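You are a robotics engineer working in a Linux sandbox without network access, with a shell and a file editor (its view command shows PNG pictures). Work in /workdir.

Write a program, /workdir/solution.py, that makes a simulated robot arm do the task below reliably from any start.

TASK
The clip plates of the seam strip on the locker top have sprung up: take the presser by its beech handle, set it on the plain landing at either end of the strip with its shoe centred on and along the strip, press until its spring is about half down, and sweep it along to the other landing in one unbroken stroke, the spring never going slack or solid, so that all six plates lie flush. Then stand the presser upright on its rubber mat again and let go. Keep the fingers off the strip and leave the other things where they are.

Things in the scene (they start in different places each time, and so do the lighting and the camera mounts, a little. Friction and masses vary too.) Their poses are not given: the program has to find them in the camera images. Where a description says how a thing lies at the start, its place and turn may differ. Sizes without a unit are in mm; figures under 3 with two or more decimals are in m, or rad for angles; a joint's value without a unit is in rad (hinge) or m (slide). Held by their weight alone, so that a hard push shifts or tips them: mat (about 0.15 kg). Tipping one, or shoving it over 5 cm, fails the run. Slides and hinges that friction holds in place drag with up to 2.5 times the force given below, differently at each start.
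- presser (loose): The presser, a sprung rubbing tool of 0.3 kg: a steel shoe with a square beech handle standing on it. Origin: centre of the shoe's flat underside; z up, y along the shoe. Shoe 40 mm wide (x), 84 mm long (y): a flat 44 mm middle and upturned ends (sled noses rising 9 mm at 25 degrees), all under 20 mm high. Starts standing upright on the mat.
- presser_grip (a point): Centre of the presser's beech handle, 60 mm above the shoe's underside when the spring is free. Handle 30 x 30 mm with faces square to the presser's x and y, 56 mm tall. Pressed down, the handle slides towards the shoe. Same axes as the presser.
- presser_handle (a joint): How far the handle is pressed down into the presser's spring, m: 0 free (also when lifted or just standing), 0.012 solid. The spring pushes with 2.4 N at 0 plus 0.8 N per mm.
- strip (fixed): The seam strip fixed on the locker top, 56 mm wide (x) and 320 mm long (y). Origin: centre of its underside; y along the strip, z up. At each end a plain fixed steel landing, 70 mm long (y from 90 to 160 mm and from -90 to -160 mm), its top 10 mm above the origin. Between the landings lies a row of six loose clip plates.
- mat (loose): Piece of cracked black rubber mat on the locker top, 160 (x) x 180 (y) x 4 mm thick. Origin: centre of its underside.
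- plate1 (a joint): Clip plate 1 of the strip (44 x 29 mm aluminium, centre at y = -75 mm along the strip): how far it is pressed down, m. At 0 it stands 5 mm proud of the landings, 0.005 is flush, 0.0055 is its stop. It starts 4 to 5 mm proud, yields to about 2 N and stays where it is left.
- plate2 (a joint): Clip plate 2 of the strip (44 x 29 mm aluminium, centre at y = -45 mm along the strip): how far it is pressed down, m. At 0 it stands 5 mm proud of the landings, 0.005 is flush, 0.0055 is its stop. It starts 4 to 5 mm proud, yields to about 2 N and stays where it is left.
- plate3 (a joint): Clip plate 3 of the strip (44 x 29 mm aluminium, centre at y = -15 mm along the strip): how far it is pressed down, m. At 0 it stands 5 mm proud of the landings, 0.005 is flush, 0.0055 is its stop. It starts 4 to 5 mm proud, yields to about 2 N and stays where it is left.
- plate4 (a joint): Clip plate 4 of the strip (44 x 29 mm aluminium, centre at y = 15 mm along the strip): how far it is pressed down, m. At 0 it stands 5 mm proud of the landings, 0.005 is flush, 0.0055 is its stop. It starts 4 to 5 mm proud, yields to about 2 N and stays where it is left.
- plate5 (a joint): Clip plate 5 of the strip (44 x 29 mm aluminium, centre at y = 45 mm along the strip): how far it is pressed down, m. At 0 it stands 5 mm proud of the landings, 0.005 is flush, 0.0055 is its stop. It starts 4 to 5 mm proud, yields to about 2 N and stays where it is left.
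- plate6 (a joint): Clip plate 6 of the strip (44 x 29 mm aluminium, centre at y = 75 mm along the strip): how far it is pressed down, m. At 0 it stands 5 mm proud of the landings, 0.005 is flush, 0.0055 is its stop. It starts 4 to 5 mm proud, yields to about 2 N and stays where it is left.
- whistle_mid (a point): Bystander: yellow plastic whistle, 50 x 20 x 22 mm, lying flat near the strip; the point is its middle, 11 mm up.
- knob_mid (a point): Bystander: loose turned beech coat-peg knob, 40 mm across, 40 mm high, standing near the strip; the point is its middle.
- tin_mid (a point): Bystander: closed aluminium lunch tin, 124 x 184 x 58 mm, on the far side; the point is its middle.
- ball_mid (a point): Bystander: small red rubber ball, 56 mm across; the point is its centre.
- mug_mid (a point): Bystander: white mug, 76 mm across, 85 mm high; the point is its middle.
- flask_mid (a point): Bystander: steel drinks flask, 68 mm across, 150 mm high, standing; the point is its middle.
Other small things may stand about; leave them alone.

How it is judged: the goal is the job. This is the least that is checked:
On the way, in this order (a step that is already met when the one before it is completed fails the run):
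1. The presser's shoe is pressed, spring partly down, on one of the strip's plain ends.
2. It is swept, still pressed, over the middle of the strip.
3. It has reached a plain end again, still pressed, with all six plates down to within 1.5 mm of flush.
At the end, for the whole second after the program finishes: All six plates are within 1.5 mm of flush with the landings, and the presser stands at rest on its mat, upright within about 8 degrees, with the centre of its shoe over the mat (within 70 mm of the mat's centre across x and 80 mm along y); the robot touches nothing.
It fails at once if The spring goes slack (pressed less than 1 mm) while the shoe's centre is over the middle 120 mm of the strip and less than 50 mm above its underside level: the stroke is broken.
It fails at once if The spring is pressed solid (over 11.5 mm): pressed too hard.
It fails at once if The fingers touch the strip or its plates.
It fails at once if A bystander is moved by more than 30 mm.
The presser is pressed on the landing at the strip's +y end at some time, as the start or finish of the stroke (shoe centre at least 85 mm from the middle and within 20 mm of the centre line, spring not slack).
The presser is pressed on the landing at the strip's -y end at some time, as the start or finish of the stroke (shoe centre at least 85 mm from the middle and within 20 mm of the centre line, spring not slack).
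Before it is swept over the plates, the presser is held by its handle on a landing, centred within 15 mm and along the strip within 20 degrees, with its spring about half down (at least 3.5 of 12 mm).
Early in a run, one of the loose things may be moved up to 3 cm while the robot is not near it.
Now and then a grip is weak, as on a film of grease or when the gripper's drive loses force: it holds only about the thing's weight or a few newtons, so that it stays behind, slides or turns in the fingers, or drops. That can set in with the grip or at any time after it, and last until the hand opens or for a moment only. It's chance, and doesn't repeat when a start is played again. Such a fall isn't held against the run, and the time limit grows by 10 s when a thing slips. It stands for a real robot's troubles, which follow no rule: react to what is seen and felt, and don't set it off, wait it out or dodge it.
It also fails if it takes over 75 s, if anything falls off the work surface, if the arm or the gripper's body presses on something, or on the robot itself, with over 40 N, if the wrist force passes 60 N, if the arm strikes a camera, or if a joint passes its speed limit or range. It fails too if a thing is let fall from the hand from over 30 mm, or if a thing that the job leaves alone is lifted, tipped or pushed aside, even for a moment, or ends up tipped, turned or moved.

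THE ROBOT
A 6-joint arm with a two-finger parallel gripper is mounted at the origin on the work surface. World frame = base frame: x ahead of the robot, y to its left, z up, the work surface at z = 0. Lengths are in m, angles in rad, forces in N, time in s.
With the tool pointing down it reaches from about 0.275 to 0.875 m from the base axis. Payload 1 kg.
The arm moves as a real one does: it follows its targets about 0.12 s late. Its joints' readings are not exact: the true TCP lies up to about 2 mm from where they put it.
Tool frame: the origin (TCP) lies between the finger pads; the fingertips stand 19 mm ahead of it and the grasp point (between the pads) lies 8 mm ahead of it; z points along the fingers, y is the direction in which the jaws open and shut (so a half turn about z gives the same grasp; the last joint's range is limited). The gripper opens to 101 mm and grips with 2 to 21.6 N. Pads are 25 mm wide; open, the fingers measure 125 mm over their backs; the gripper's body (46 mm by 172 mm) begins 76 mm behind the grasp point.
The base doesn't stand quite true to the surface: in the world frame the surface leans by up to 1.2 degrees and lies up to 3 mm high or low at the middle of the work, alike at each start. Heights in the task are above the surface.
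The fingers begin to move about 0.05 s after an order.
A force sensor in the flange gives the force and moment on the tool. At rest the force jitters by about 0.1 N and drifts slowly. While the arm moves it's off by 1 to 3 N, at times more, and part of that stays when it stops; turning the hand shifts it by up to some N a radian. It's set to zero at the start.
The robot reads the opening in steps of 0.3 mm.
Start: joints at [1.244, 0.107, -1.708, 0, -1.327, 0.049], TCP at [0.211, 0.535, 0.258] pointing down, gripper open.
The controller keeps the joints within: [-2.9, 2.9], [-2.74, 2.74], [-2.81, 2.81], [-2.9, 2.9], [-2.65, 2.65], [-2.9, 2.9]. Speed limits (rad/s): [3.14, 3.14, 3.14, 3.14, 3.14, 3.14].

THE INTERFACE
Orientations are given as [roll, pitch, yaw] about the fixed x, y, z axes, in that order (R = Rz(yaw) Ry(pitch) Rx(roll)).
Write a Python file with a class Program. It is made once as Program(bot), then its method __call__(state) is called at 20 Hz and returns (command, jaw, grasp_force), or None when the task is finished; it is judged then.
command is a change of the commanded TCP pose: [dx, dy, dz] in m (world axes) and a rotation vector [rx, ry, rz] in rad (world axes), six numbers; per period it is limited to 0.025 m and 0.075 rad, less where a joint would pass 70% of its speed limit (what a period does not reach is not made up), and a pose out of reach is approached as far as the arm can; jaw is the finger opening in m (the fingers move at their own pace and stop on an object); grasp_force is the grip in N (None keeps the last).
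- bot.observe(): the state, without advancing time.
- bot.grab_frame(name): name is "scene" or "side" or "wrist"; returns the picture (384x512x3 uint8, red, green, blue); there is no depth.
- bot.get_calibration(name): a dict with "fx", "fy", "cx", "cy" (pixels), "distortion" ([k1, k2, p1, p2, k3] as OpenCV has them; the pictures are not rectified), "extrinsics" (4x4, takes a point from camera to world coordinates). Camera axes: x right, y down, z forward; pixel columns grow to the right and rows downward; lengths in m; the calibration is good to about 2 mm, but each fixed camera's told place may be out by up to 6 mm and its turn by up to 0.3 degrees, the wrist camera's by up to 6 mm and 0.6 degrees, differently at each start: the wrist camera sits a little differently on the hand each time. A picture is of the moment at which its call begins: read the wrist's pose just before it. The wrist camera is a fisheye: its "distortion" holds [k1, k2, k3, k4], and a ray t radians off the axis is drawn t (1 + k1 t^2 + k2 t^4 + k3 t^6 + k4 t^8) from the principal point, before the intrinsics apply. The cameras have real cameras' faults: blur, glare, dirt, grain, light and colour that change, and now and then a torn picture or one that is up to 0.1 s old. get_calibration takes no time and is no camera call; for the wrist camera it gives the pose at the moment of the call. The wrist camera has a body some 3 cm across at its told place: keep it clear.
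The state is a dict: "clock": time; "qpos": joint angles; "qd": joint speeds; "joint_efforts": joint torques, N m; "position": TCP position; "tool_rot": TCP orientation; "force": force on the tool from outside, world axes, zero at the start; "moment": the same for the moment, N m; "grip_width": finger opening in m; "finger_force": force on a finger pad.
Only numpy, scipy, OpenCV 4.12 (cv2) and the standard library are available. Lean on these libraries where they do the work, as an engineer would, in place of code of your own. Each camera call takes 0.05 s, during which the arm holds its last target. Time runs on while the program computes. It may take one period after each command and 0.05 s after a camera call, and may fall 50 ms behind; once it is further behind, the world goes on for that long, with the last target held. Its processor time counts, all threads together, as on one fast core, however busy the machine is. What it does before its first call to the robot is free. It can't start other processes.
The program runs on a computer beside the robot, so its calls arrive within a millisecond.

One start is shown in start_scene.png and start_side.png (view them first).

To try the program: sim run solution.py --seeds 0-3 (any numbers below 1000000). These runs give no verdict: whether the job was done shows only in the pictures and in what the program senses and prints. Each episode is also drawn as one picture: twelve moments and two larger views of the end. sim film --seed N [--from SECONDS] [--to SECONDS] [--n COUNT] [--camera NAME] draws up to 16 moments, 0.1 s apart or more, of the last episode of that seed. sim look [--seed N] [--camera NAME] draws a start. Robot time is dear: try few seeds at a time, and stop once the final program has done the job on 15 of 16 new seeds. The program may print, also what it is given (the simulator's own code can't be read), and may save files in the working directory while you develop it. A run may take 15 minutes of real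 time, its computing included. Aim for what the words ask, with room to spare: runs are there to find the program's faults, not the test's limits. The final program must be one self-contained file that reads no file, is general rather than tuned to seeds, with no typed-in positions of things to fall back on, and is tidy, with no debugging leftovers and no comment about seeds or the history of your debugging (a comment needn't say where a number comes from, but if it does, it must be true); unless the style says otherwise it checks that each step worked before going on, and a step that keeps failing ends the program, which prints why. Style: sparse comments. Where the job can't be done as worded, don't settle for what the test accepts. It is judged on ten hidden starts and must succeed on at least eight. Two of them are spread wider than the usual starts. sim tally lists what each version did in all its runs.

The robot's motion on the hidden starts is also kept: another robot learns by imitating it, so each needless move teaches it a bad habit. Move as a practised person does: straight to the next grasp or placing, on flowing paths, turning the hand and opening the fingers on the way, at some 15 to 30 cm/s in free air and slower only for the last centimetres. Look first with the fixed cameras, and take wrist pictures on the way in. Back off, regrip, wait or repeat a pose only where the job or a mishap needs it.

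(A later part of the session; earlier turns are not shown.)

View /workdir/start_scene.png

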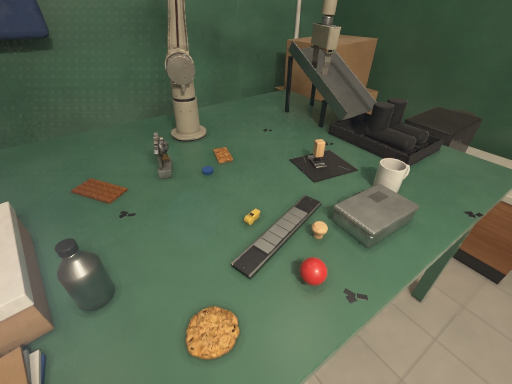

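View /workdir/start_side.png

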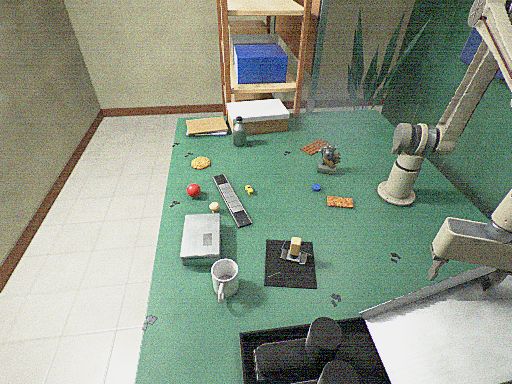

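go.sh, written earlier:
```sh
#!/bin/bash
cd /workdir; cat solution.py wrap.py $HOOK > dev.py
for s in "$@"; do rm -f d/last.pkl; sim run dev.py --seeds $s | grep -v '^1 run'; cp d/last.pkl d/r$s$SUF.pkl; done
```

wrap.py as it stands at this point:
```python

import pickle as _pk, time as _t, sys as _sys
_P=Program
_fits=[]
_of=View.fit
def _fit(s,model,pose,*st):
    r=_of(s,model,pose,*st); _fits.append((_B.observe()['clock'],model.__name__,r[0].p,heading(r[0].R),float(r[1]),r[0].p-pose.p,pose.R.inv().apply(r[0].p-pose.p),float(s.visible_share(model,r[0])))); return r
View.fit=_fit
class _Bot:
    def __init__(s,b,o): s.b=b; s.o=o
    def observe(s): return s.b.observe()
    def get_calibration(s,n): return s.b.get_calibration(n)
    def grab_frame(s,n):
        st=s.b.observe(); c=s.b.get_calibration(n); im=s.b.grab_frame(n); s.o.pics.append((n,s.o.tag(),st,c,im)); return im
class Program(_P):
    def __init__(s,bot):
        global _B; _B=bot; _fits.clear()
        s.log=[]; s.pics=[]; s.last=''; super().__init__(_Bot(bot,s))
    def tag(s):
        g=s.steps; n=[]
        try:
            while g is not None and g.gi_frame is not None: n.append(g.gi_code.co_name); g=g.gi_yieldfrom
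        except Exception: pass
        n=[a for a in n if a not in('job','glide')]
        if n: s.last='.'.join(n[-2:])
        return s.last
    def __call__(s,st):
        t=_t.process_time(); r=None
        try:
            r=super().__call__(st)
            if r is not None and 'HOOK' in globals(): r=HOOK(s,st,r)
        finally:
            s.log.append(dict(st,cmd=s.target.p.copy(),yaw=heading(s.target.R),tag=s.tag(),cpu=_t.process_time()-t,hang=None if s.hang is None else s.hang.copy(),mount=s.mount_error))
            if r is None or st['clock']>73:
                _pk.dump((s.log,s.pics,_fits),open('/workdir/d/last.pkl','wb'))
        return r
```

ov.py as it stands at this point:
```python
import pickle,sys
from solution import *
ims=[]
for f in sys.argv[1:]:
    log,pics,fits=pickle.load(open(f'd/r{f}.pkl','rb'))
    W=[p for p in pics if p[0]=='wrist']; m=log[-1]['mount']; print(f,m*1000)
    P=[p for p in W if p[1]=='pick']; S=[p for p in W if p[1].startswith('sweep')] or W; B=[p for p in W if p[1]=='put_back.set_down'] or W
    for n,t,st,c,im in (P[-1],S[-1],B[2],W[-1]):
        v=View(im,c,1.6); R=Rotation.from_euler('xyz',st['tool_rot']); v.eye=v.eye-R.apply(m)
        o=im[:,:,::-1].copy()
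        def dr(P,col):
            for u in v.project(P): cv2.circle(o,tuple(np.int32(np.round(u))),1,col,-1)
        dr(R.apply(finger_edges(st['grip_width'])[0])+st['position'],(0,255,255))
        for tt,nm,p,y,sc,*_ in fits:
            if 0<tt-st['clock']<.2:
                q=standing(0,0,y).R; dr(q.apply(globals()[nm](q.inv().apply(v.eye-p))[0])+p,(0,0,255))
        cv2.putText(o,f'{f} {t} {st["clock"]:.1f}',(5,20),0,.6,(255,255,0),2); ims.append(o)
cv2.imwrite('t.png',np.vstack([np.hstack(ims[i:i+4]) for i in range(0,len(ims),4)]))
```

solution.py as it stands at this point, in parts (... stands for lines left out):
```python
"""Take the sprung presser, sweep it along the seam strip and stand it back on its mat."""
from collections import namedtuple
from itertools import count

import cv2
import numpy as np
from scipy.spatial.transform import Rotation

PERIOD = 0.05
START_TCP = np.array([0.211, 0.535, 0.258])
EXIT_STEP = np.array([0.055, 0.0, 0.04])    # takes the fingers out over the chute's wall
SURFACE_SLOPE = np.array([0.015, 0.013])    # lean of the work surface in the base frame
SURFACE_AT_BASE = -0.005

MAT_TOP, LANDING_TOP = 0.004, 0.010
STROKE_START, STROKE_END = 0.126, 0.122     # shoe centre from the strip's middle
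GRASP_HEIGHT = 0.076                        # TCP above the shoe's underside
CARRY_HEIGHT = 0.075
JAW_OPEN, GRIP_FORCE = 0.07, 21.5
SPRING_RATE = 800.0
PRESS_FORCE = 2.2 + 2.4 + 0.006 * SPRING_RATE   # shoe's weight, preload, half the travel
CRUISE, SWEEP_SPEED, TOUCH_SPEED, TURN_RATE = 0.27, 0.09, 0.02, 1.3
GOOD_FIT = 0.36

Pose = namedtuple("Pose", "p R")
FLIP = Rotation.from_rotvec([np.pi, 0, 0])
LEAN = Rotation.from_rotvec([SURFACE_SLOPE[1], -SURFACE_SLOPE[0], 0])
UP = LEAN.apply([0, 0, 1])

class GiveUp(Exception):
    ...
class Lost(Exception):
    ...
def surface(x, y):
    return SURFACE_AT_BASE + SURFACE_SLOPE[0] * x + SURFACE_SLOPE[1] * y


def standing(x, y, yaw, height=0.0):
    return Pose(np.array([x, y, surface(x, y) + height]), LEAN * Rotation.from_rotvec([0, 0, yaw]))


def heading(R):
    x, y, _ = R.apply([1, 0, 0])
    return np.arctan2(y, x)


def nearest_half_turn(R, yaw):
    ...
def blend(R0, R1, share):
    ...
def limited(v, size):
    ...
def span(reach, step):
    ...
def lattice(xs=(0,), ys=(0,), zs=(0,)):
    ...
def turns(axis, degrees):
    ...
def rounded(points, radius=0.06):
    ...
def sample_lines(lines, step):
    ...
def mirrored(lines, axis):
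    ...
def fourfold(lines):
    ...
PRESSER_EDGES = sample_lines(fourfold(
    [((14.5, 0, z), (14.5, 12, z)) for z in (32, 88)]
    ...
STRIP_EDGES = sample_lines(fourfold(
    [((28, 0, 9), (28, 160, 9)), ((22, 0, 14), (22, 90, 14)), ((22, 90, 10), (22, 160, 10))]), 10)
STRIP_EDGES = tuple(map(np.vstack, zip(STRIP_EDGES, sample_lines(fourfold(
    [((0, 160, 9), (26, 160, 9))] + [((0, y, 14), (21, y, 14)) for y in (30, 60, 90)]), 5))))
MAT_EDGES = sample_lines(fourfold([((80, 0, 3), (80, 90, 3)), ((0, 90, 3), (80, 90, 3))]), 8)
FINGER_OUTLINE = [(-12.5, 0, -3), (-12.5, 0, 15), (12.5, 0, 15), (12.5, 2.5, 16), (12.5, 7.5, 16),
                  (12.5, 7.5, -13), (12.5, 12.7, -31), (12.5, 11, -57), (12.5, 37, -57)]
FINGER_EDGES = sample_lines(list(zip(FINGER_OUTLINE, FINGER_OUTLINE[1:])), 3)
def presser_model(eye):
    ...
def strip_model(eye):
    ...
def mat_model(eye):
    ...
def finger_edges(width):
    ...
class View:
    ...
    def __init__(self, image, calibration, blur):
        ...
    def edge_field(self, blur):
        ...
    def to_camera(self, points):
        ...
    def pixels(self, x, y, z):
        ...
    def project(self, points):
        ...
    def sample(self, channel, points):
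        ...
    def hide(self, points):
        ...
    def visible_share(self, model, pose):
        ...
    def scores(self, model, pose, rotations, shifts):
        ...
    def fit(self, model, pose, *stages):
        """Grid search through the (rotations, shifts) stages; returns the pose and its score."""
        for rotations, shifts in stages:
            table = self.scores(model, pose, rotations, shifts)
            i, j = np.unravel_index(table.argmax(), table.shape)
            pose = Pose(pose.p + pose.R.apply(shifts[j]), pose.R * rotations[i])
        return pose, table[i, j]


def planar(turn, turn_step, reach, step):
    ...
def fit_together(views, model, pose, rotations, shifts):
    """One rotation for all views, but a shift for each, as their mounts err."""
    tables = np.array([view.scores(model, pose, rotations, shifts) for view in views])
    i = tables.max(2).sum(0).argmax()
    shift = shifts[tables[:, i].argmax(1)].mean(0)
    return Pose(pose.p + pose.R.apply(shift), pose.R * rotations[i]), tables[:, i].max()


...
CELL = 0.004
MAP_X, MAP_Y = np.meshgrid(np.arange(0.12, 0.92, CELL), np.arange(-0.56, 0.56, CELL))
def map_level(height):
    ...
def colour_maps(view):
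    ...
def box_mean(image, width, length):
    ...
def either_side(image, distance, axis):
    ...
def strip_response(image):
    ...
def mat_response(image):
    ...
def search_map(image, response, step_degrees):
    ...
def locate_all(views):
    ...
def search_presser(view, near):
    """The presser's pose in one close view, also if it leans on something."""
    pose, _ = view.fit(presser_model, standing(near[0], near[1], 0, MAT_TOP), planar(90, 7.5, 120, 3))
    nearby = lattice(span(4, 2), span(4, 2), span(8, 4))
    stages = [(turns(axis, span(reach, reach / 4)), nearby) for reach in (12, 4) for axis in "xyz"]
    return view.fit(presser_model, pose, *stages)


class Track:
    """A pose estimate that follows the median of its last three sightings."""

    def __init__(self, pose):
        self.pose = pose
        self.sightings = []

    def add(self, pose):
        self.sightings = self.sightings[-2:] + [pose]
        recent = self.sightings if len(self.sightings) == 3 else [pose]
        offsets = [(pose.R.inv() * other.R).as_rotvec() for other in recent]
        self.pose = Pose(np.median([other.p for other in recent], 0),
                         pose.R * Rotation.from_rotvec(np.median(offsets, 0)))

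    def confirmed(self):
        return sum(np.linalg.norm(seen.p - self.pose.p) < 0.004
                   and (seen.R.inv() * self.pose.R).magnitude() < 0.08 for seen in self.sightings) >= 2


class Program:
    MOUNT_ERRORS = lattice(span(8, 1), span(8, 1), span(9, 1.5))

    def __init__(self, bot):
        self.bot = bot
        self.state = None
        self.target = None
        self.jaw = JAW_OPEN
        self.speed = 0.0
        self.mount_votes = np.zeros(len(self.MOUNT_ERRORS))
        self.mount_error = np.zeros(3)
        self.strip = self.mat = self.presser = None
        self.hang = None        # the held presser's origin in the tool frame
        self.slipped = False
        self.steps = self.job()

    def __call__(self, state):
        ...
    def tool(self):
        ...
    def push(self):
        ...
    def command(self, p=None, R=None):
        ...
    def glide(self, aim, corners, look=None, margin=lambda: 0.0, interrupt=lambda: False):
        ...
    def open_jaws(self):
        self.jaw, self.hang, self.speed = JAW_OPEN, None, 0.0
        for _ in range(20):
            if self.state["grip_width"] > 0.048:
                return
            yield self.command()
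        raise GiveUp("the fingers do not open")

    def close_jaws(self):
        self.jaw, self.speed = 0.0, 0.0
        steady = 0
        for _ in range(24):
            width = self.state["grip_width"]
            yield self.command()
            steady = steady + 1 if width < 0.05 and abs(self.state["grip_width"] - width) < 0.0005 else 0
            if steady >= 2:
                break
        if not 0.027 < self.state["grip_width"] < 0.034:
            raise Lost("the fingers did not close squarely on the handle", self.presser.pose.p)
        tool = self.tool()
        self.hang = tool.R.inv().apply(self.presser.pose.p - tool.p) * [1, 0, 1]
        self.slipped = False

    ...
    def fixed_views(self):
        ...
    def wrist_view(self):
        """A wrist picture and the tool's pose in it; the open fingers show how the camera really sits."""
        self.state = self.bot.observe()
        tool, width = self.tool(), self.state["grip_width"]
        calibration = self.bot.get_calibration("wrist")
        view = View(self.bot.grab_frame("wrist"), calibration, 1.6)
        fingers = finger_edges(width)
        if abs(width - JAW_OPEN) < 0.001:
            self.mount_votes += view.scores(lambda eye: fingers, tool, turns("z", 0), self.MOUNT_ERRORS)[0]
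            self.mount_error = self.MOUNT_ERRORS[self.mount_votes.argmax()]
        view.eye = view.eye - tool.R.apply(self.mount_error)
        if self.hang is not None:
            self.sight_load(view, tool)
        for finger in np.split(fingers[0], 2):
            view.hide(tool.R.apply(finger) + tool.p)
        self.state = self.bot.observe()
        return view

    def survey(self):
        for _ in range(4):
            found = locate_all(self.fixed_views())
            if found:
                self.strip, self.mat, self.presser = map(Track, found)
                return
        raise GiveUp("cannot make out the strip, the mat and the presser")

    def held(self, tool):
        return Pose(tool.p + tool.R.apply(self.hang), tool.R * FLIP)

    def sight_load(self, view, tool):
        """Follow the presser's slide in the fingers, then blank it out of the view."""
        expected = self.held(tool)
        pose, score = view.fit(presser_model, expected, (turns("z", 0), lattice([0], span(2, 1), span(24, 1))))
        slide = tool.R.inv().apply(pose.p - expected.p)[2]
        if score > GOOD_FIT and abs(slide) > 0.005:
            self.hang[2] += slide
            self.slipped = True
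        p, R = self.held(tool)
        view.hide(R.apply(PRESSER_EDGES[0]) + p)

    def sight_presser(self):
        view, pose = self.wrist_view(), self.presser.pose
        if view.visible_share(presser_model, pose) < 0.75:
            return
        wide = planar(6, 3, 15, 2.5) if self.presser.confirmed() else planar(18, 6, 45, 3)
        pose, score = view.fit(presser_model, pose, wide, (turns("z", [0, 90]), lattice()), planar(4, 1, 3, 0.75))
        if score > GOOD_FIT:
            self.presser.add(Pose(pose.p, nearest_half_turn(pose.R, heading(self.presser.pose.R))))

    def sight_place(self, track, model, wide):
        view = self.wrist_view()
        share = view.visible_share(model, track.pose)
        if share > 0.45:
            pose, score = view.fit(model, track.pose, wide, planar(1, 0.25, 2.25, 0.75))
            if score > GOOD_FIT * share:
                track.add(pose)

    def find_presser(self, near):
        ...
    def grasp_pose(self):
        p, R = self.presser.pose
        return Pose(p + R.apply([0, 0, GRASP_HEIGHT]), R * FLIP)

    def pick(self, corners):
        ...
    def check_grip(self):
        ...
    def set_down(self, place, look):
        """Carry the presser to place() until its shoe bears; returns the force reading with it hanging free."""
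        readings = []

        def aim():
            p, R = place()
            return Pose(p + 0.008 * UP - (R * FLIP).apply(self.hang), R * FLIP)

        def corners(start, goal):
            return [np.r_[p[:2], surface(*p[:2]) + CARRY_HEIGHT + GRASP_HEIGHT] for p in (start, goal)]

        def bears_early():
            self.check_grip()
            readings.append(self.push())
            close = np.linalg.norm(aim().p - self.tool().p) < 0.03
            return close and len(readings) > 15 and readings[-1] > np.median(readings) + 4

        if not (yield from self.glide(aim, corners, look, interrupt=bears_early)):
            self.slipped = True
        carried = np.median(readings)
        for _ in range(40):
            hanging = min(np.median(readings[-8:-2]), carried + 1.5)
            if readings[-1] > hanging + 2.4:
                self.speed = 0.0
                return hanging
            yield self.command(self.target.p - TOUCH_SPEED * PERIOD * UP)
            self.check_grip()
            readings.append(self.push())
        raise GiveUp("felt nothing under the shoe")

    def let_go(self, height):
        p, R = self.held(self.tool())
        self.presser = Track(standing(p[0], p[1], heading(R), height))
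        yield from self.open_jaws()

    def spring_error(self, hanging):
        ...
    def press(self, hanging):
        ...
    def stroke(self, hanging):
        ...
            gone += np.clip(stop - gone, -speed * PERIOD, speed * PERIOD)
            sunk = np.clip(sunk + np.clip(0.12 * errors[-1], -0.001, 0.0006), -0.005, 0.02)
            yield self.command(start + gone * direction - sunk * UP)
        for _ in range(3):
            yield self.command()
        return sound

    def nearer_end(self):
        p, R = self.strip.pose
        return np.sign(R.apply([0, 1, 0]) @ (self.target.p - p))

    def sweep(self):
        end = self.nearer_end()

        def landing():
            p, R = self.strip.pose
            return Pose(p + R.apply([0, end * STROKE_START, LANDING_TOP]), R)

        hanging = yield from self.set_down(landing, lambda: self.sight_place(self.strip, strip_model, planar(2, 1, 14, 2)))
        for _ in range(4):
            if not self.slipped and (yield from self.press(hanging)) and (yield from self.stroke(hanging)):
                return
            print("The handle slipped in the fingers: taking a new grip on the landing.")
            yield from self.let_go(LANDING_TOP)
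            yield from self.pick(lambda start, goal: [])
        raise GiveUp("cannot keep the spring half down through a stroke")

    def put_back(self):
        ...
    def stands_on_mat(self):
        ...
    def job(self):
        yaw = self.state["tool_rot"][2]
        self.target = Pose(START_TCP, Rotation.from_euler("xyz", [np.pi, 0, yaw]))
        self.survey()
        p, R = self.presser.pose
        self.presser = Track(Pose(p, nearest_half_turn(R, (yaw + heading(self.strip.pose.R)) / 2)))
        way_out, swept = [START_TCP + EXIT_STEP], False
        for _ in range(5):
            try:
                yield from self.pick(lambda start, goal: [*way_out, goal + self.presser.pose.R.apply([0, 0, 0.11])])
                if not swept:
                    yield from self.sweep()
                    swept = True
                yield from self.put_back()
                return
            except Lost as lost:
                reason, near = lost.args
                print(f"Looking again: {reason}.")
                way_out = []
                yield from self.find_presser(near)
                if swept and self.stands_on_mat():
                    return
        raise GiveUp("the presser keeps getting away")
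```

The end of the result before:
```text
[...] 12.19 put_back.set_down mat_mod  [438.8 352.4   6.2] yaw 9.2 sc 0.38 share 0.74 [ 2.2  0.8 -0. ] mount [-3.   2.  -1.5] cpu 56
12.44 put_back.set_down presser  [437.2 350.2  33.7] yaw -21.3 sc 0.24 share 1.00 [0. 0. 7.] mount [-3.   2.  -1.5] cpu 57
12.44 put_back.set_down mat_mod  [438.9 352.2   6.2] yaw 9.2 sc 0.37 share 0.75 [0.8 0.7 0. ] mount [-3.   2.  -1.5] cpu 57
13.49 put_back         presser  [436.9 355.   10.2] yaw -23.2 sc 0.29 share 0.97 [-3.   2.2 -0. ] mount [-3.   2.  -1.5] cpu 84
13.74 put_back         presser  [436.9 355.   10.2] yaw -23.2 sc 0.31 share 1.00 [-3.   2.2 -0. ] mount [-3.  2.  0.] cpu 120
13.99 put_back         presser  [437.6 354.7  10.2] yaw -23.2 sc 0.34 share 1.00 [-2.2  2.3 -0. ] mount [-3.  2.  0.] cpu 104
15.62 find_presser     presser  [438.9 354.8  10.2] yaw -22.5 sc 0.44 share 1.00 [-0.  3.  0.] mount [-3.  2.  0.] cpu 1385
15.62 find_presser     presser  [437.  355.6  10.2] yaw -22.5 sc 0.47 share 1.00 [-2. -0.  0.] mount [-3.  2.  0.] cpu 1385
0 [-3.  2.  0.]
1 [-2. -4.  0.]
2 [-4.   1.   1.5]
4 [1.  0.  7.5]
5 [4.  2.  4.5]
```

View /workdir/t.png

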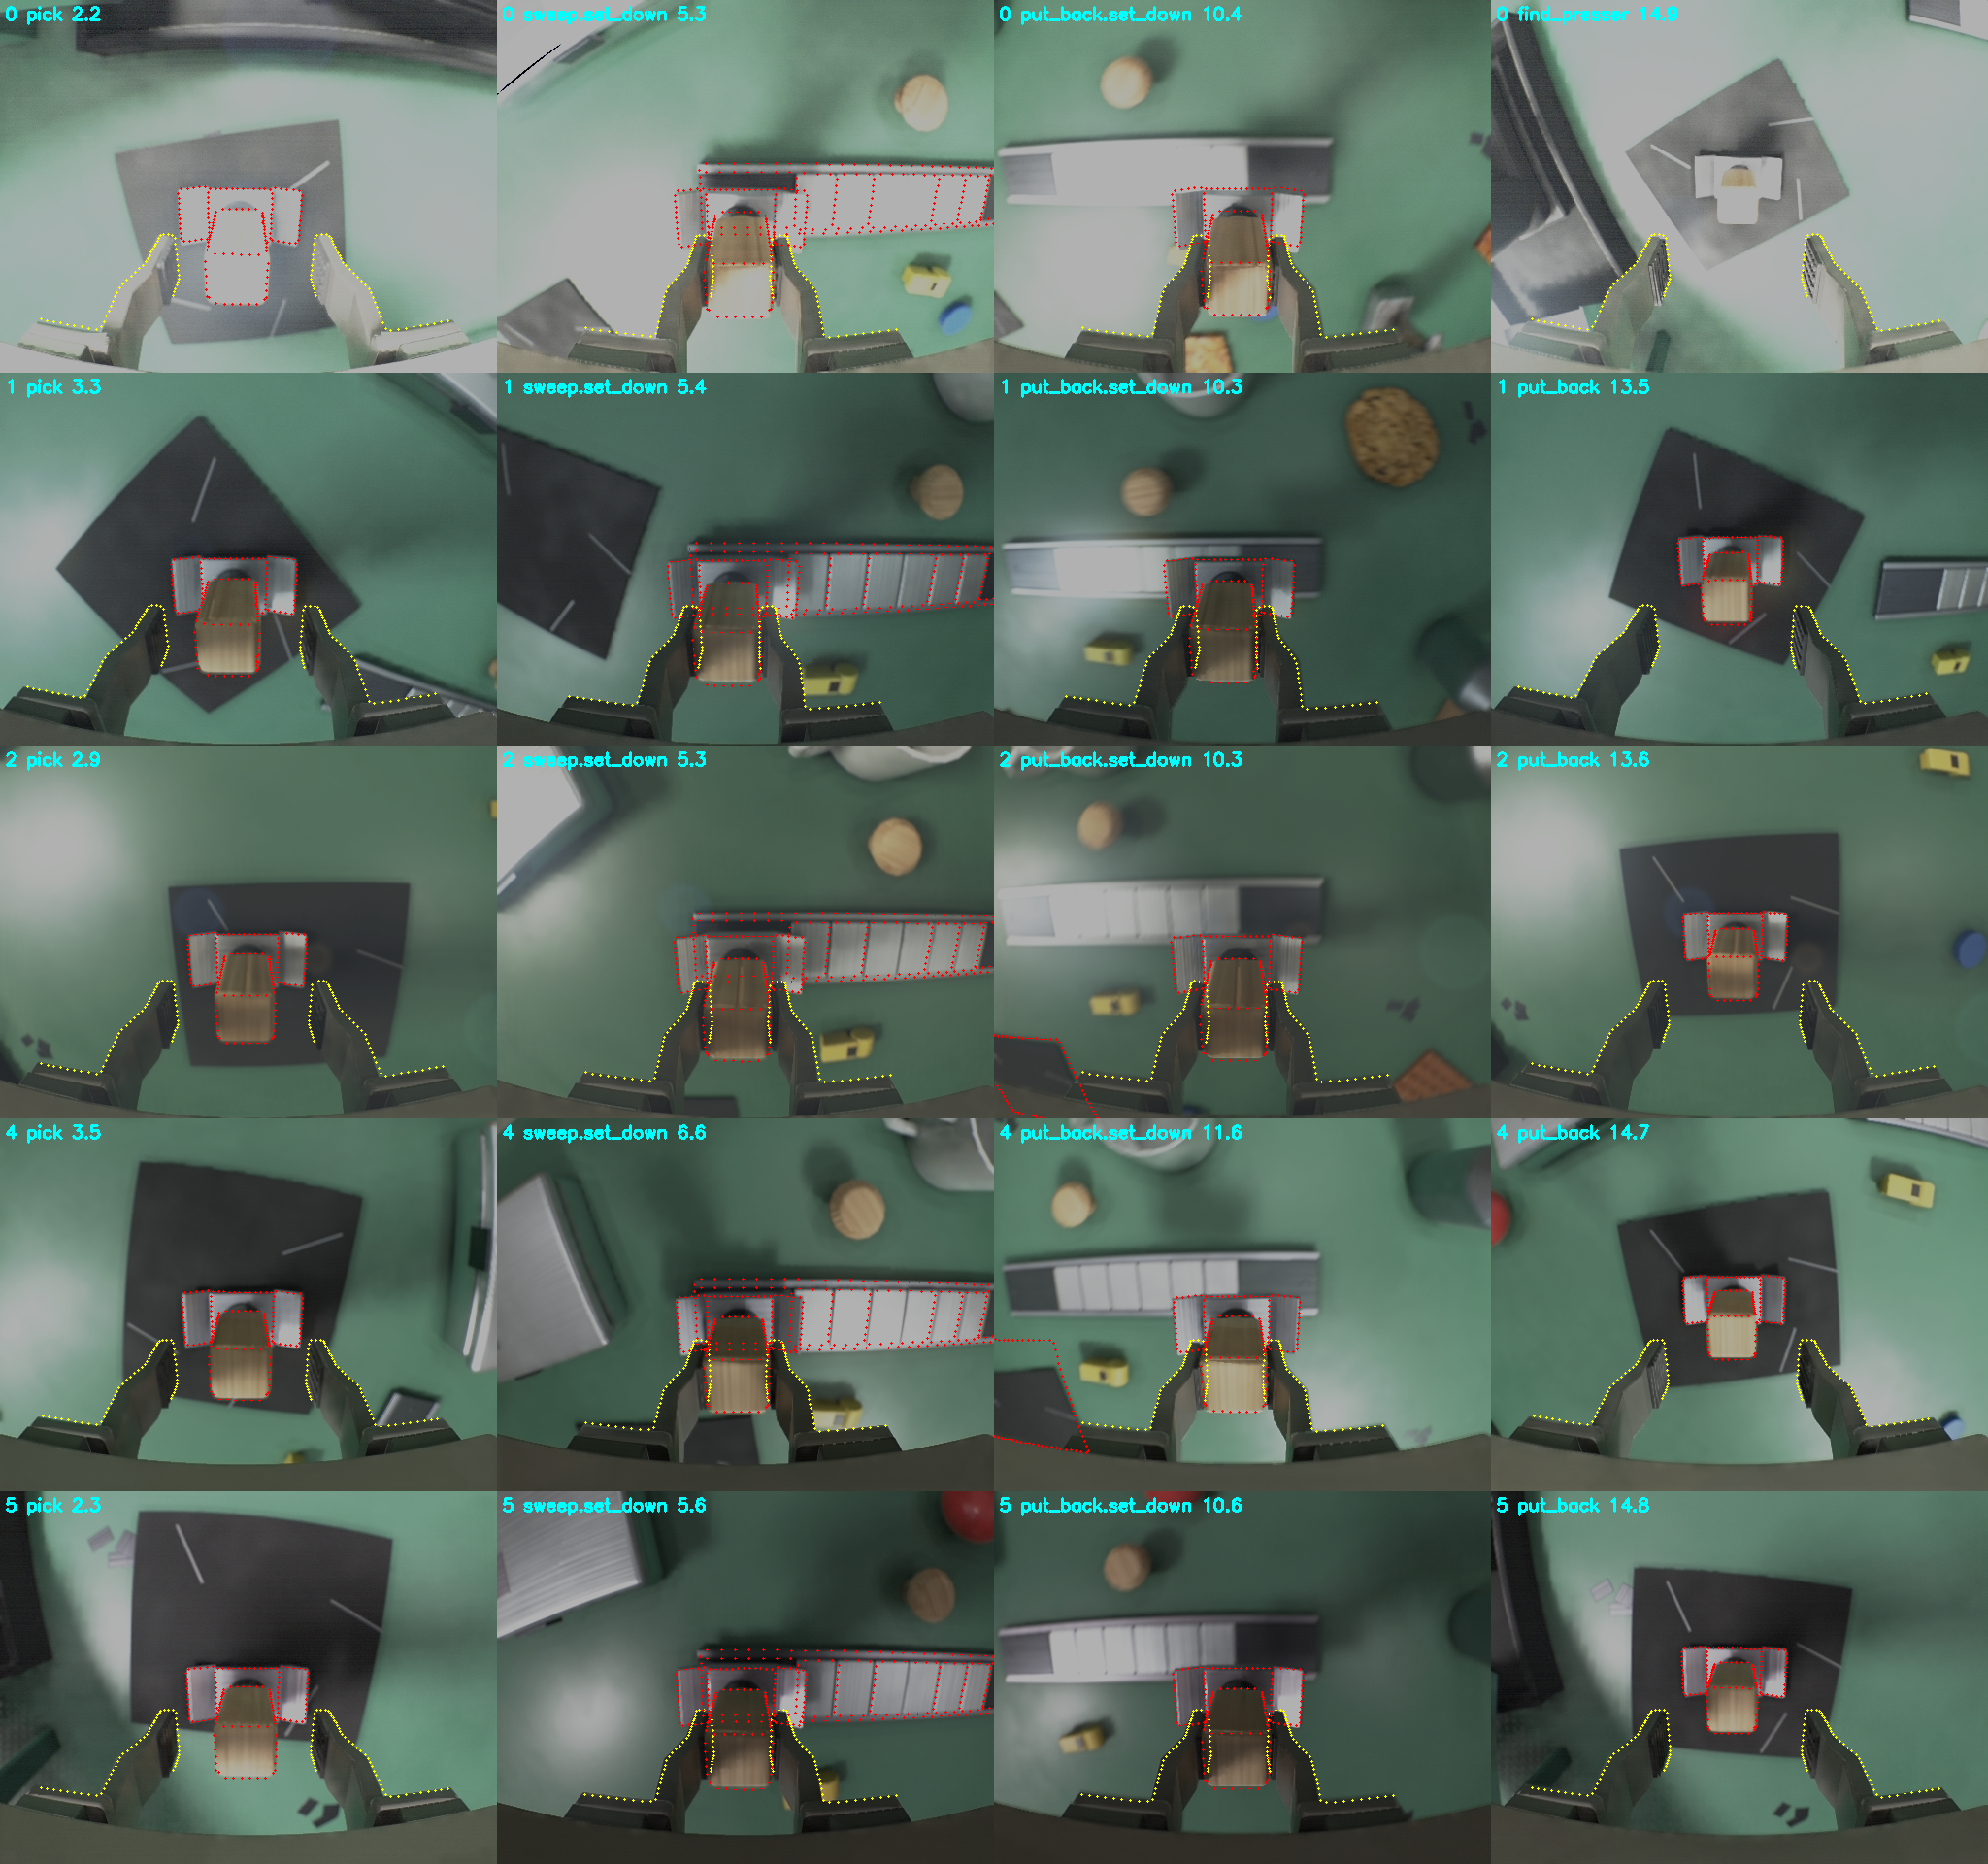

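```bash
cd /workdir; python3 - <<'E'
s=open('solution.py').read()
s=s.replace('''    MOUNT_ERRORS = lattice(span(8, 1), span(8, 1), span(9, 1.5))

''','')
s=s.replace('''        self.mount_votes = np.zeros(len(self.MOUNT_ERRORS))
        self.mount_error = np.zeros(3)
''','''        self.mount = WristMount()
''')
a=s.index('        if abs(width - JAW_OPEN) < 0.001:'); b=s.index('        if self.hang is not None:\n            self.sight_load')
s=s[:a]+'''        if abs(width - JAW_OPEN) < 0.001:
            self.mount.learn(view, tool, fingers)
        self.mount.correct(view, tool)
'''+s[b:]
s=s.replace('''"""A wrist picture and the tool's pose in it; the open fingers show how the camera really sits."""''','''"""A wrist picture with the fingers and their load blanked out."""''')
s=s.replace('''class Track:''','''class WristMount:
    """How the wrist camera really sits, told by where the open fingers appear in its pictures."""
    STAGES = ((turns("z", 0), lattice(span(8, 1.6), span(8, 1.6), span(9, 3))),
              (turns("z", span(1.5, 0.25)), lattice(span(1, 0.5), span(1, 0.5), span(1.5, 1.5))))

    def __init__(self):
        self.edge_sum = 0
        self.error = Pose(np.zeros(3), Rotation.identity())

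    def learn(self, view, tool, fingers):
        summed = copy(view)
        summed.edges = self.edge_sum = self.edge_sum + view.edges
        seen, _ = summed.fit(lambda eye: fingers, tool, *self.STAGES)
        self.error = Pose(tool.R.inv().apply(seen.p - tool.p), tool.R.inv() * seen.R)

    def correct(self, view, tool):
        undo = tool.R * self.error.R.inv() * tool.R.inv()
        view.eye = tool.p + undo.apply(view.eye - tool.p - tool.R.apply(self.error.p))
        view.axes = undo.as_matrix() @ view.axes


class Track:''')
s=s.replace("from collections import namedtuple\n","from collections import namedtuple\nfrom copy import copy\n")
open('solution.py','w').write(s)
w=open('wrap.py').read().replace("mount=s.mount_error","mount=s.mount.error.p,mroll=s.mount.error.R.as_rotvec()[2]").replace("r=_of(s,model,pose,*st);","r=_of(s,model,pose,*st)\n    if model.__name__=='<lambda>': return r\n   ")
open('wrap.py','w').write(w)
E
cat > rep.py <<'E'
import pickle,sys,time
from solution import *
np.set_printoptions(suppress=True,linewidth=200,precision=1)
for f in sys.argv[1:]:
    log,pics,fits=pickle.load(open(f'd/r{f}.pkl','rb'))
    fx=[View(p[4],p[3],.7) for p in pics[:2]]; strip,mat,pr=locate_all(fx)
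    M=WristMount(); out=[]; fal=[]; tru=[]; hand=[]; cur=strip
    for n,t,st,c,im in pics[2:]:
        if n!='wrist': continue
        tool=Pose(st['position'],Rotation.from_euler('xyz',st['tool_rot'])); v=View(im,c,1.6); fg=finger_edges(st['grip_width'])
        if abs(st['grip_width']-.07)<.001 and t=='pick': M.learn(v,tool,fg)
        M.correct(v,tool); l=min(log,key=lambda l:abs(l['clock']-st['clock']))
        if l['hang'] is not None and st['grip_width']<.04:
            h=Pose(tool.p+tool.R.apply(l['hang']),tool.R*FLIP)
            sc=v.scores(presser_model,h,turns('z',0),lattice([0],span(2,1),span(24,1)))[0].reshape(5,49).max(0)
            hand.append('%d:%.2f/%.2f'%(sc.argmax()-24,sc.max(),sc[21:28].max()))
            v.hide(h.R.apply(PRESSER_EDGES[0])+h.p)
        for g in np.split(fg[0],2): v.hide(tool.R.apply(g)+tool.p)
        if t=='pick' and v.visible_share(presser_model,pr)>.75:
            p,s=v.fit(presser_model,pr,planar(18,6,45,3),planar(4,1,3,.75)); tru.append(s)
            _,s2=v.fit(presser_model,Pose(p.p,p.R*turns('z',90)[0]),planar(4,1,3,.75)); 
            sh=lattice(span(60,3),span(60,3)); sh=sh[np.linalg.norm(sh,axis=1)>.012]
            fal.append((s2,v.scores(presser_model,p,turns('z',span(18,6)),sh).max()))
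        if t=='sweep.set_down' and v.visible_share(strip_model,cur)>.45:
            cur,s=v.fit(strip_model,cur,planar(2,1,14,2),planar(1,.25,2.25,.75)); out.append((*strip.R.inv().apply(cur.p-strip.p)[:2]*1000,np.degrees(heading(cur.R)-heading(strip.R))))
    print(f,'mount',M.error.p*1000,'roll %.2f'%np.degrees(M.error.R.as_rotvec()[2]),'strip vs fixed',[np.array(o) for o in out[-4:]])
    print('   true',np.array(tru)*100,'90deg',np.array(fal)[:,0]*100,'elsewhere',np.array(fal)[:,1]*100); print('   ',*hand)
E
python3 rep.py 0 1 2 4 5 6 9
```

```text
0 mount [-2.6  2.1 -1.5] roll 0.25 strip vs fixed [array([10.2,  4.6,  1. ]), array([9.5, 2.6, 0.7]), array([ 9.5, -0.1,  1. ]), array([ 9.5, -0.9,  1. ])]
   true [46.6 48.2 46.9 31.6 35.4 35.9 31.8 35.9] 90deg [31.6 31.7 29.4 14.8 17.7 21.5 19.2 20.3] elsewhere [17.8 17.  16.3 18.8 19.1 19.2 15.7 16.8]
    7:0.26/0.26 1:0.27/0.27 7:0.29/0.26 8:0.27/0.24 10:0.27/0.22 9:0.25/0.21 0:0.17/0.17 3:0.20/0.20 8:0.22/0.21 3:0.23/0.23 1:0.34/0.34 0:0.33/0.33 1:0.28/0.28 1:0.28/0.28 1:0.25/0.25 1:0.27/0.27 2:0.20/0.20 8:0.23/0.22 9:0.25/0.17 8:0.25/0.18 7:0.24/0.19
1 mount [-2.1 -4.2  0. ] roll -0.50 strip vs fixed [array([ 0.3, -2.5,  0. ]), array([-1. , -4.5,  0.3]), array([-1. , -5.3,  0. ]), array([-1. , -5.3, -0.3])]
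   true [38.1 46.8 49.4 52.9 52.8 52.3 48.2 51.4 52.8 52.9] 90deg [26.6 33.5 34.7 35.6 34.9 33.2 28.2 34.8 32.2 28.5] elsewhere [29.5 26.2 26.4 25.1 21.6 17.4 19.4 18.6 18.8 18.3]
    -1:0.47/0.47 -2:0.44/0.44 -1:0.42/0.42 -1:0.41/0.41 0:0.36/0.36 -1:0.35/0.35 -3:0.28/0.28 -2:0.34/0.34 -1:0.33/0.33 -7:0.32/0.32 -1:0.33/0.33 -1:0.33/0.33 -1:0.43/0.43 -1:0.45/0.45 -1:0.48/0.48 -1:0.50/0.50
2 mount [-4.3  1.   1.5] roll 0.75 strip vs fixed [array([  4. , -10.7,   0.5]), array([  0.8, -12.8,   0.5]), array([ -0.5, -10.8,   0.7]), array([ -1.2, -10.8,   0.7])]
   true [36.  39.3 44.9 54.9 53.8 47.4 43.2 43.9 45.5] 90deg [29.6 31.2 33.3 38.  34.2 29.1 28.7 29.8 25.8] elsewhere [18.4 22.4 23.  30.9 32.3 27.4 18.1 18.9 17.3]
    -1:0.40/0.40 0:0.38/0.38 0:0.39/0.39 0:0.38/0.38 0:0.38/0.38 0:0.33/0.33 0:0.34/0.34 9:0.30/0.22 -1:0.33/0.33 -1:0.33/0.33 -1:0.30/0.30 0:0.36/0.36 0:0.36/0.36 0:0.38/0.38 0:0.38/0.38 0:0.39/0.39 0:0.40/0.40
4 mount [0.6 0.  7.5] roll -0.50 strip vs fixed [array([ 5.3, -2.8,  0.7]), array([ 5.3, -2.8,  0.7]), array([ 4.6, -2.8,  0.5]), array([ 4.6, -2.8,  0.5])]
   true [24.6 15.3 61.1 62.5 59.4 57.7] 90deg [21.5 11.2 42.5 43.5 43.7 38.1] elsewhere [14.9 14.6 20.8 19.9 18.  22. ]
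    -2:0.50/0.50 -2:0.49/0.49 -2:0.48/0.48 -1:0.50/0.50 -1:0.50/0.50 -1:0.48/0.48 -1:0.49/0.49 -1:0.48/0.48 -1:0.47/0.47 -4:0.47/0.47 3:0.39/0.39 -3:0.45/0.45 -4:0.44/0.44 -2:0.43/0.43 -2:0.45/0.45 -1:0.47/0.47 -1:0.48/0.48 -1:0.54/0.54 -1:0.54/0.54
5 mount [4.2 1.6 4.5] roll -0.00 strip vs fixed [array([ 4. , -2. ,  0.2]), array([ 1.3, -2. , -0.2]), array([-0. , -4.8, -0. ]), array([-0. , -4.8, -0. ])]
   true [50.  56.7 58.2 57.2 54.2] 90deg [30.5 31.1 34.7 36.5 33.5] elsewhere [27.6 19.9 22.9 19.6 17.5]
    0:0.46/0.46 -1:0.44/0.44 0:0.46/0.46 0:0.48/0.48 1:0.44/0.44 0:0.43/0.43 0:0.42/0.42 0:0.43/0.43 0:0.43/0.43 0:0.44/0.44 0:0.44/0.44 0:0.34/0.34 -1:0.41/0.41 0:0.41/0.41 0:0.41/0.41 0:0.45/0.45 0:0.44/0.44 0:0.43/0.43 0:0.43/0.43 0:0.43/0.43 0:0.45/0.45 0:0.46/0.46 0:0.47/0.47 0:0.47/0.47
6 mount [ 0.   1.6 -3. ] roll -0.75 strip vs fixed [array([ 1.3, -7.5,  0.2]), array([ 0.5, -2.8,  0.2]), array([ 0.5, -2.8,  0.2]), array([ 0.5, -2.8,  0.2])]
   true [33.9 44.5 45.5 44.4 56.2 54.5 54.4] 90deg [21.9 30.1 29.9 26.8 38.4 35.2 31.1] elsewhere [19.1 19.2 17.6 22.5 19.7 18.3 18.2]
    1:0.43/0.43 0:0.45/0.45 0:0.42/0.42 0:0.39/0.39 0:0.39/0.39 1:0.41/0.41 1:0.44/0.44 -4:0.43/0.42 -4:0.44/0.43 3:0.38/0.38 -4:0.43/0.43 -4:0.42/0.41 -5:0.45/0.43 -4:0.45/0.43 -4:0.41/0.41 0:0.43/0.43 1:0.44/0.44 0:0.45/0.45 0:0.51/0.51 0:0.51/0.51
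9 mount [0.  2.6 0. ] roll 0.00 strip vs fixed []
   true [41.2 55.7 57.6 55.5 45.3 50.8 50.  50.3] 90deg [24.8 34.5 36.3 35.9 25.8 37.1 37.5 32.7] elsewhere [27.1 37.8 38.3 32.9 21.4 20.3 18.8 17.9]
    -1:0.45/0.45 1:0.44/0.44 0:0.41/0.41 0:0.42/0.42 0:0.40/0.40 0:0.40/0.40 8:0.28/0.26 -1:0.34/0.34 -1:0.34/0.34 -1:0.34/0.34 0:0.36/0.36 0:0.40/0.40 0:0.42/0.42 0:0.43/0.43 0:0.44/0.44 0:0.45/0.45
```

```bash
cd /workdir; cat > cal.py <<'E'
import pickle,sys,time
from solution import *
np.set_printoptions(suppress=True,linewidth=200,precision=1)
def tri(rs):
    A=sum(np.eye(3)-np.outer(d,d) for o,d in rs); b=sum((np.eye(3)-np.outer(d,d))@o for o,d in rs); return np.linalg.solve(A,b)
def ray(v,p): d=p-v.eye; return v.eye,d/np.linalg.norm(d)
F=[];T=[]
for f in sys.argv[1:]:
    log,pics,fits=pickle.load(open(f'd/r{f}.pkl','rb'))
    fx=[View(p[4],p[3],.7) for p in pics[:2]]; strip,mat,pr=locate_all(fx)
    r=[]
    for m,p,h in((strip_model,strip,0),(mat_model,mat,0),(presser_model,pr,.004)):
        q=tri([ray(v,v.fit(m,p,planar(0,1,14,1))[0].p) for v in fx]); r.append((q[2]-h-surface(*q[:2]))*1000); F.append([*q[:2],q[2]-h])
    M=WristMount(); rs={'pick':[],'put_back.set_down':[]}
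    for n,t,st,c,im in pics[2:]:
        if n!='wrist': continue
        tool=Pose(st['position'],Rotation.from_euler('xyz',st['tool_rot'])); v=View(im,c,1.6); fg=finger_edges(st['grip_width'])
        if abs(st['grip_width']-.07)<.001 and t=='pick': M.learn(v,tool,fg)
        M.correct(v,tool)
        if t=='put_back.set_down' and v.visible_share(mat_model,mat)>.8: rs[t].append(ray(v,v.fit(mat_model,mat,planar(3,1,30,2),planar(1,.5,2,.5))[0].p))
        if t=='pick' and st['position'][2]<.16:
            p,s=v.fit(presser_model,pr,planar(6,3,30,2),(turns('z',span(2,1)),lattice(span(6,.5),span(2,1),span(12,1)))); rs[t].append((p.p[2]-.004-surface(*p.p[:2]))*1000)
    w=[(lambda q:(q[2]-surface(*q[:2]))*1000)(tri(rs['put_back.set_down']))] if len(rs['put_back.set_down'])>3 else []
    # contacts: TCP height at the grasp, and where the shoe bore
    g=[l for l in log if 'close' in l['tag']][-1]; S=[l for l in log if l['tag']=='sweep.stroke']; P=[l for l in log if l['tag']=='sweep.press'][0]; Bk=[l for l in log if 'let_go' in l['tag'] or 'put_back.open' in l['tag']][0]
    rel=lambda l,h:(l['position'][2]-h-surface(*l['position'][:2]))*1000
    fz=np.array([l['force'][2] for l in S])
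    print(f,'fixed',np.array(r),'wrist mat',np.array(w),'presser',np.array(rs['pick']),'| grasp %.1f land %.1f s0 %.1f s1 %.1f back %.1f'%(rel(g,.004),rel(P,.01),rel(S[0],.01),rel(S[-1],.01),rel(Bk,.004)),'fz %.1f..%.1f'%(fz.min(),fz.max()))
F=np.array(F); print(np.linalg.lstsq(np.c_[F[:,:2],F[:,0]*0+1],F[:,2],rcond=None)[0]*1000)
E
python3 cal.py 0 1 2 4 5 6 9
```

```text
0 fixed [0.6 0.4 5.4] wrist mat [-3.6] presser [1. 0.] | grasp 76.0 land 76.6 s0 70.2 s1 71.3 back 76.2 fz 5.5..7.9
1 fixed [-5.7 -5.5 -3.1] wrist mat [-1.9] presser [-2. -3.] | grasp 76.0 land 76.4 s0 70.2 s1 69.9 back 76.0 fz 5.7..7.4
2 fixed [-5.3 -4.2 -1.7] wrist mat [-8.9] presser [-4. -1.] | grasp 75.9 land 75.8 s0 69.5 s1 69.8 back 76.2 fz 5.0..7.8
4 fixed [ 0.1 -2.3  0.4] wrist mat [-2.] presser [-2. -2.  0.] | grasp 76.0 land 75.8 s0 69.6 s1 70.1 back 76.1 fz 5.6..7.4
5 fixed [-5.3 -4.7 -3.1] wrist mat [-6.2] presser [-3. -1.] | grasp 76.1 land 75.3 s0 69.0 s1 69.5 back 75.8 fz 5.6..7.9
6 fixed [-0.2 -5.4 -2.2] wrist mat [-3.5] presser [-1. -1.] | grasp 75.9 land 77.0 s0 71.0 s1 71.5 back 76.0 fz 5.5..8.4
9 fixed [-6.9 -5.7 -2.4] wrist mat [] presser [-3. -2.] | grasp 76.2 land 76.7 s0 70.1 s1 69.8 back 76.4 fz 5.5..7.6
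[11.4 15.8 -6.2]
```

```bash
cd /workdir; python3 - <<'E'
s=open('solution.py').read()
def rep(a,b):
    global s
    assert s.count(a)==1,a
    s=s.replace(a,b)
rep("SURFACE_AT_BASE = -0.005","SURFACE_AT_BASE = -0.008")
rep("GRASP_HEIGHT = 0.076 ","GRASP_HEIGHT = 0.079 ")
rep("GOOD_FIT = 0.36","FAIR_FIT, GOOD_FIT = 0.27, 0.33")
rep("        self.hang = None        # the held presser's origin in the tool frame\n        self.slipped = False\n","        self.hold = None        # the held presser's pose in the tool frame\n")
rep("self.jaw, self.hang, self.speed","self.jaw, self.hold, self.speed")
rep("""        self.hang = tool.R.inv().apply(self.presser.pose.p - tool.p) * [1, 0, 1]
        self.slipped = False
""","""        self.hold = Pose(tool.R.inv().apply(self.presser.pose.p - tool.p) * [1, 0, 1], FLIP)
""")
rep("if self.hang is not None:","if self.hold:")
a=s.index("    def held(self, tool):"); b=s.index("    def sight_place")
s=s[:a]+'''    def sight_load(self, view, tool):
        """Follow a clear slide or turn of the presser in the fingers, then blank it out of the view."""
        held = compose(tool, self.hold)
        _, best = view.fit(presser_model, held, (turns("z", 0), lattice([0], span(2, 1), span(3, 1))))
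        best = max(1.3 * best, GOOD_FIT)
        for swing in turns("y", span(12, 6)):
            swung = compose(tool, compose(Pose(np.zeros(3), swing), self.hold))
            pose, score = view.fit(presser_model, swung, (turns("z", 0), lattice([0], span(1, 1), span(24, 1.5))))
            if score > best:
                best, held = score, pose
        hold = compose(inverse(tool), held)
        self.hold = Pose(hold.p * [1, 0, 1], hold.R)
        view.hide(held.R.apply(PRESSER_EDGES[0]) + held.p)

    def sight_presser(self):
        view, pose = self.wrist_view(), self.presser.pose
        if view.visible_share(presser_model, pose) < 0.75:
            return
        pose, score = view.fit(presser_model, pose, planar(15, 7.5, 42, 3),
                               (turns("z", [0, 90]), lattice()), planar(4, 1, 2.25, 0.75))
        if score > FAIR_FIT:
            self.presser.add(Pose(pose.p, nearest_half_turn(pose.R, heading(self.presser.pose.R))))

'''+s[b:]
rep("if score > GOOD_FIT * share:","if score > FAIR_FIT * share:")
rep('''def heading(R):''','''def compose(a, b):
    return Pose(a.p + a.R.apply(b.p), a.R * b.R)


def inverse(a):
    return Pose(-a.R.inv().apply(a.p), a.R.inv())


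def heading(R):''')
rep("return Pose(p + 0.008 * UP - (R * FLIP).apply(self.hang), R * FLIP)","return compose(Pose(p + 0.008 * UP, R), inverse(self.hold))")
rep('''        if not (yield from self.glide(aim, corners, look, interrupt=bears_early)):
            self.slipped = True
''','''        yield from self.glide(aim, corners, look, interrupt=bears_early)
''')
rep("p, R = self.held(self.tool())","p, R = compose(self.tool(), self.hold)")
rep('''            if not self.slipped and (yield from self.press(hanging)) and (yield from self.stroke(hanging)):
''','''            if self.holds_true() and (yield from self.press(hanging)) and (yield from self.stroke(hanging)):
''')
rep('''    def nearer_end(self):''','''    def holds_true(self):
        """With the shoe on a landing: does the handle still sit in the fingers as it was taken?"""
        x, y, z = self.tool().p
        slide = z - surface(x, y) - LANDING_TOP - GRASP_HEIGHT
        return abs(slide) < 0.005 and (self.hold.R * FLIP).magnitude() < 0.05

    def nearer_end(self):''')
rep("planar(90, 7.5, 120, 3)","planar(90, 10, 105, 3.5)")
rep("self.error = Pose(tool.R.inv().apply(seen.p - tool.p), tool.R.inv() * seen.R)","self.error = compose(inverse(tool), seen)")
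rep('''        undo = tool.R * self.error.R.inv() * tool.R.inv()
        view.eye = tool.p + undo.apply(view.eye - tool.p - tool.R.apply(self.error.p))
        view.axes = undo.as_matrix() @ view.axes
''','''        p, R = compose(tool, inverse(compose(tool, self.error)))
        view.eye, view.axes = p + R.apply(view.eye), R.as_matrix() @ view.axes
''')
rep('''        p, R = self.presser.pose
        return Pose(p + R.apply([0, 0, GRASP_HEIGHT]), R * FLIP)''','''        return compose(self.presser.pose, Pose([0, 0, GRASP_HEIGHT], FLIP))''')
rep("pose = Pose(pose.p + pose.R.apply(shifts[j]), pose.R * rotations[i])","pose = compose(pose, Pose(shifts[j], rotations[i]))")
rep("return Pose(pose.p + pose.R.apply(shift), pose.R * rotations[i]), tables","return compose(pose, Pose(shift, rotations[i])), tables")
open('solution.py','w').write(s)
w=open('wrap.py').read().replace("hang=None if s.hang is None else s.hang.copy()","hang=None if s.hold is None else s.hold.p.copy(),swing=0 if s.hold is None else (s.hold.R*FLIP).magnitude()")
w=w.replace("if model.__name__=='<lambda>': return r","if model.__name__=='<lambda>' or (len(st)==1 and len(st[0][0])==1): return r")
open('wrap.py','w').write(w)
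E
mk(){ cat > h_$1.py <<E
_h={}
def HOOK(s,st,r):
    if 'done' in _h: return r
    if 't' not in _h and s.tag().startswith('$2'): _h['t']=st['clock']+$3
    if 't' in _h and st['clock']>=_h['t']:
        if 'p' not in _h: _h['p']=1; print('inject',st['clock'])
        if r[1]>0.01 or st['clock']>_h['t']+$5: _h['done']=1; return r
        return r[0],$4
    return r
E
}
mk weak0 pick.close 0 "0,2." 99; mk stroke sweep.stroke 1.3 "0,2." 99; mk drop sweep.set_down 1.1 ".034,2." .35; mk dropb put_back.set_down 1.7 ".034,2." .35; mk stay sweep.set_down 0.15 ".034,2." .7
HOOK=h_weak0.py SUF=w ./go.sh 7;  HOOK=h_stroke.py SUF=s ./go.sh 8; HOOK=h_drop.py SUF=d ./go.sh 3; HOOK=h_dropb.py SUF=b ./go.sh 11;  HOOK=h_stay.py SUF=y ./go.sh 10
```

```text
seed 7: ran (19.27 s, 0.47 s of it while the program computed)
  peaks (forces smoothed over 0.04 s; joint_speed as a share of its limit): {'wrist_N': 11.68, 'joint_speed': 0.57}
  printed:
    inject 3.275
    Looking again: the presser slid out of the fingers.
seed 7 drawn, picture: /workdir/pics/film_22_7.png
seed 8: ran (20.36 s, 0.31 s of it while the program computed)
  peaks (forces smoothed over 0.04 s; joint_speed as a share of its limit): {'wrist_N': 11.17, 'joint_speed': 0.27}
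  printed:
    inject 8.1083
    The handle slipped in the fingers: taking a new grip on the landing.
seed 8 drawn, picture: /workdir/pics/film_23_8.png
seed 3: ran (21.56 s, 0.56 s of it while the program computed)
  peaks (forces smoothed over 0.04 s; joint_speed as a share of its limit): {'wrist_N': 9.94, 'joint_speed': 0.42}
  printed:
    inject 4.1
    Looking again: the presser slid out of the fingers.
    The handle slipped in the fingers: taking a new grip on the landing.
seed 3 drawn, picture: /workdir/pics/film_24_3.png
seed 11: ran (20.78 s, 0.83 s of it while the program computed)
  peaks (forces smoothed over 0.04 s; joint_speed as a share of its limit): {'wrist_N': 12.87, 'joint_speed': 0.35}
  printed:
    inject 11.8583
    Looking again: the presser slid out of the fingers.
seed 11 drawn, picture: /workdir/pics/film_25_11.png
seed 10: ran (8.07 s, 1.18 s of it while the program computed)
  peaks (forces smoothed over 0.04 s; joint_speed as a share of its limit): {'wrist_N': 3.92, 'joint_speed': 0.33}
  printed:
    inject 3.3583
    Looking again: the presser slid out of the fingers.
    Stopped: cannot find the presser standing anywhere near
seed 10 drawn, picture: /workdir/pics/film_26_10.png
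```

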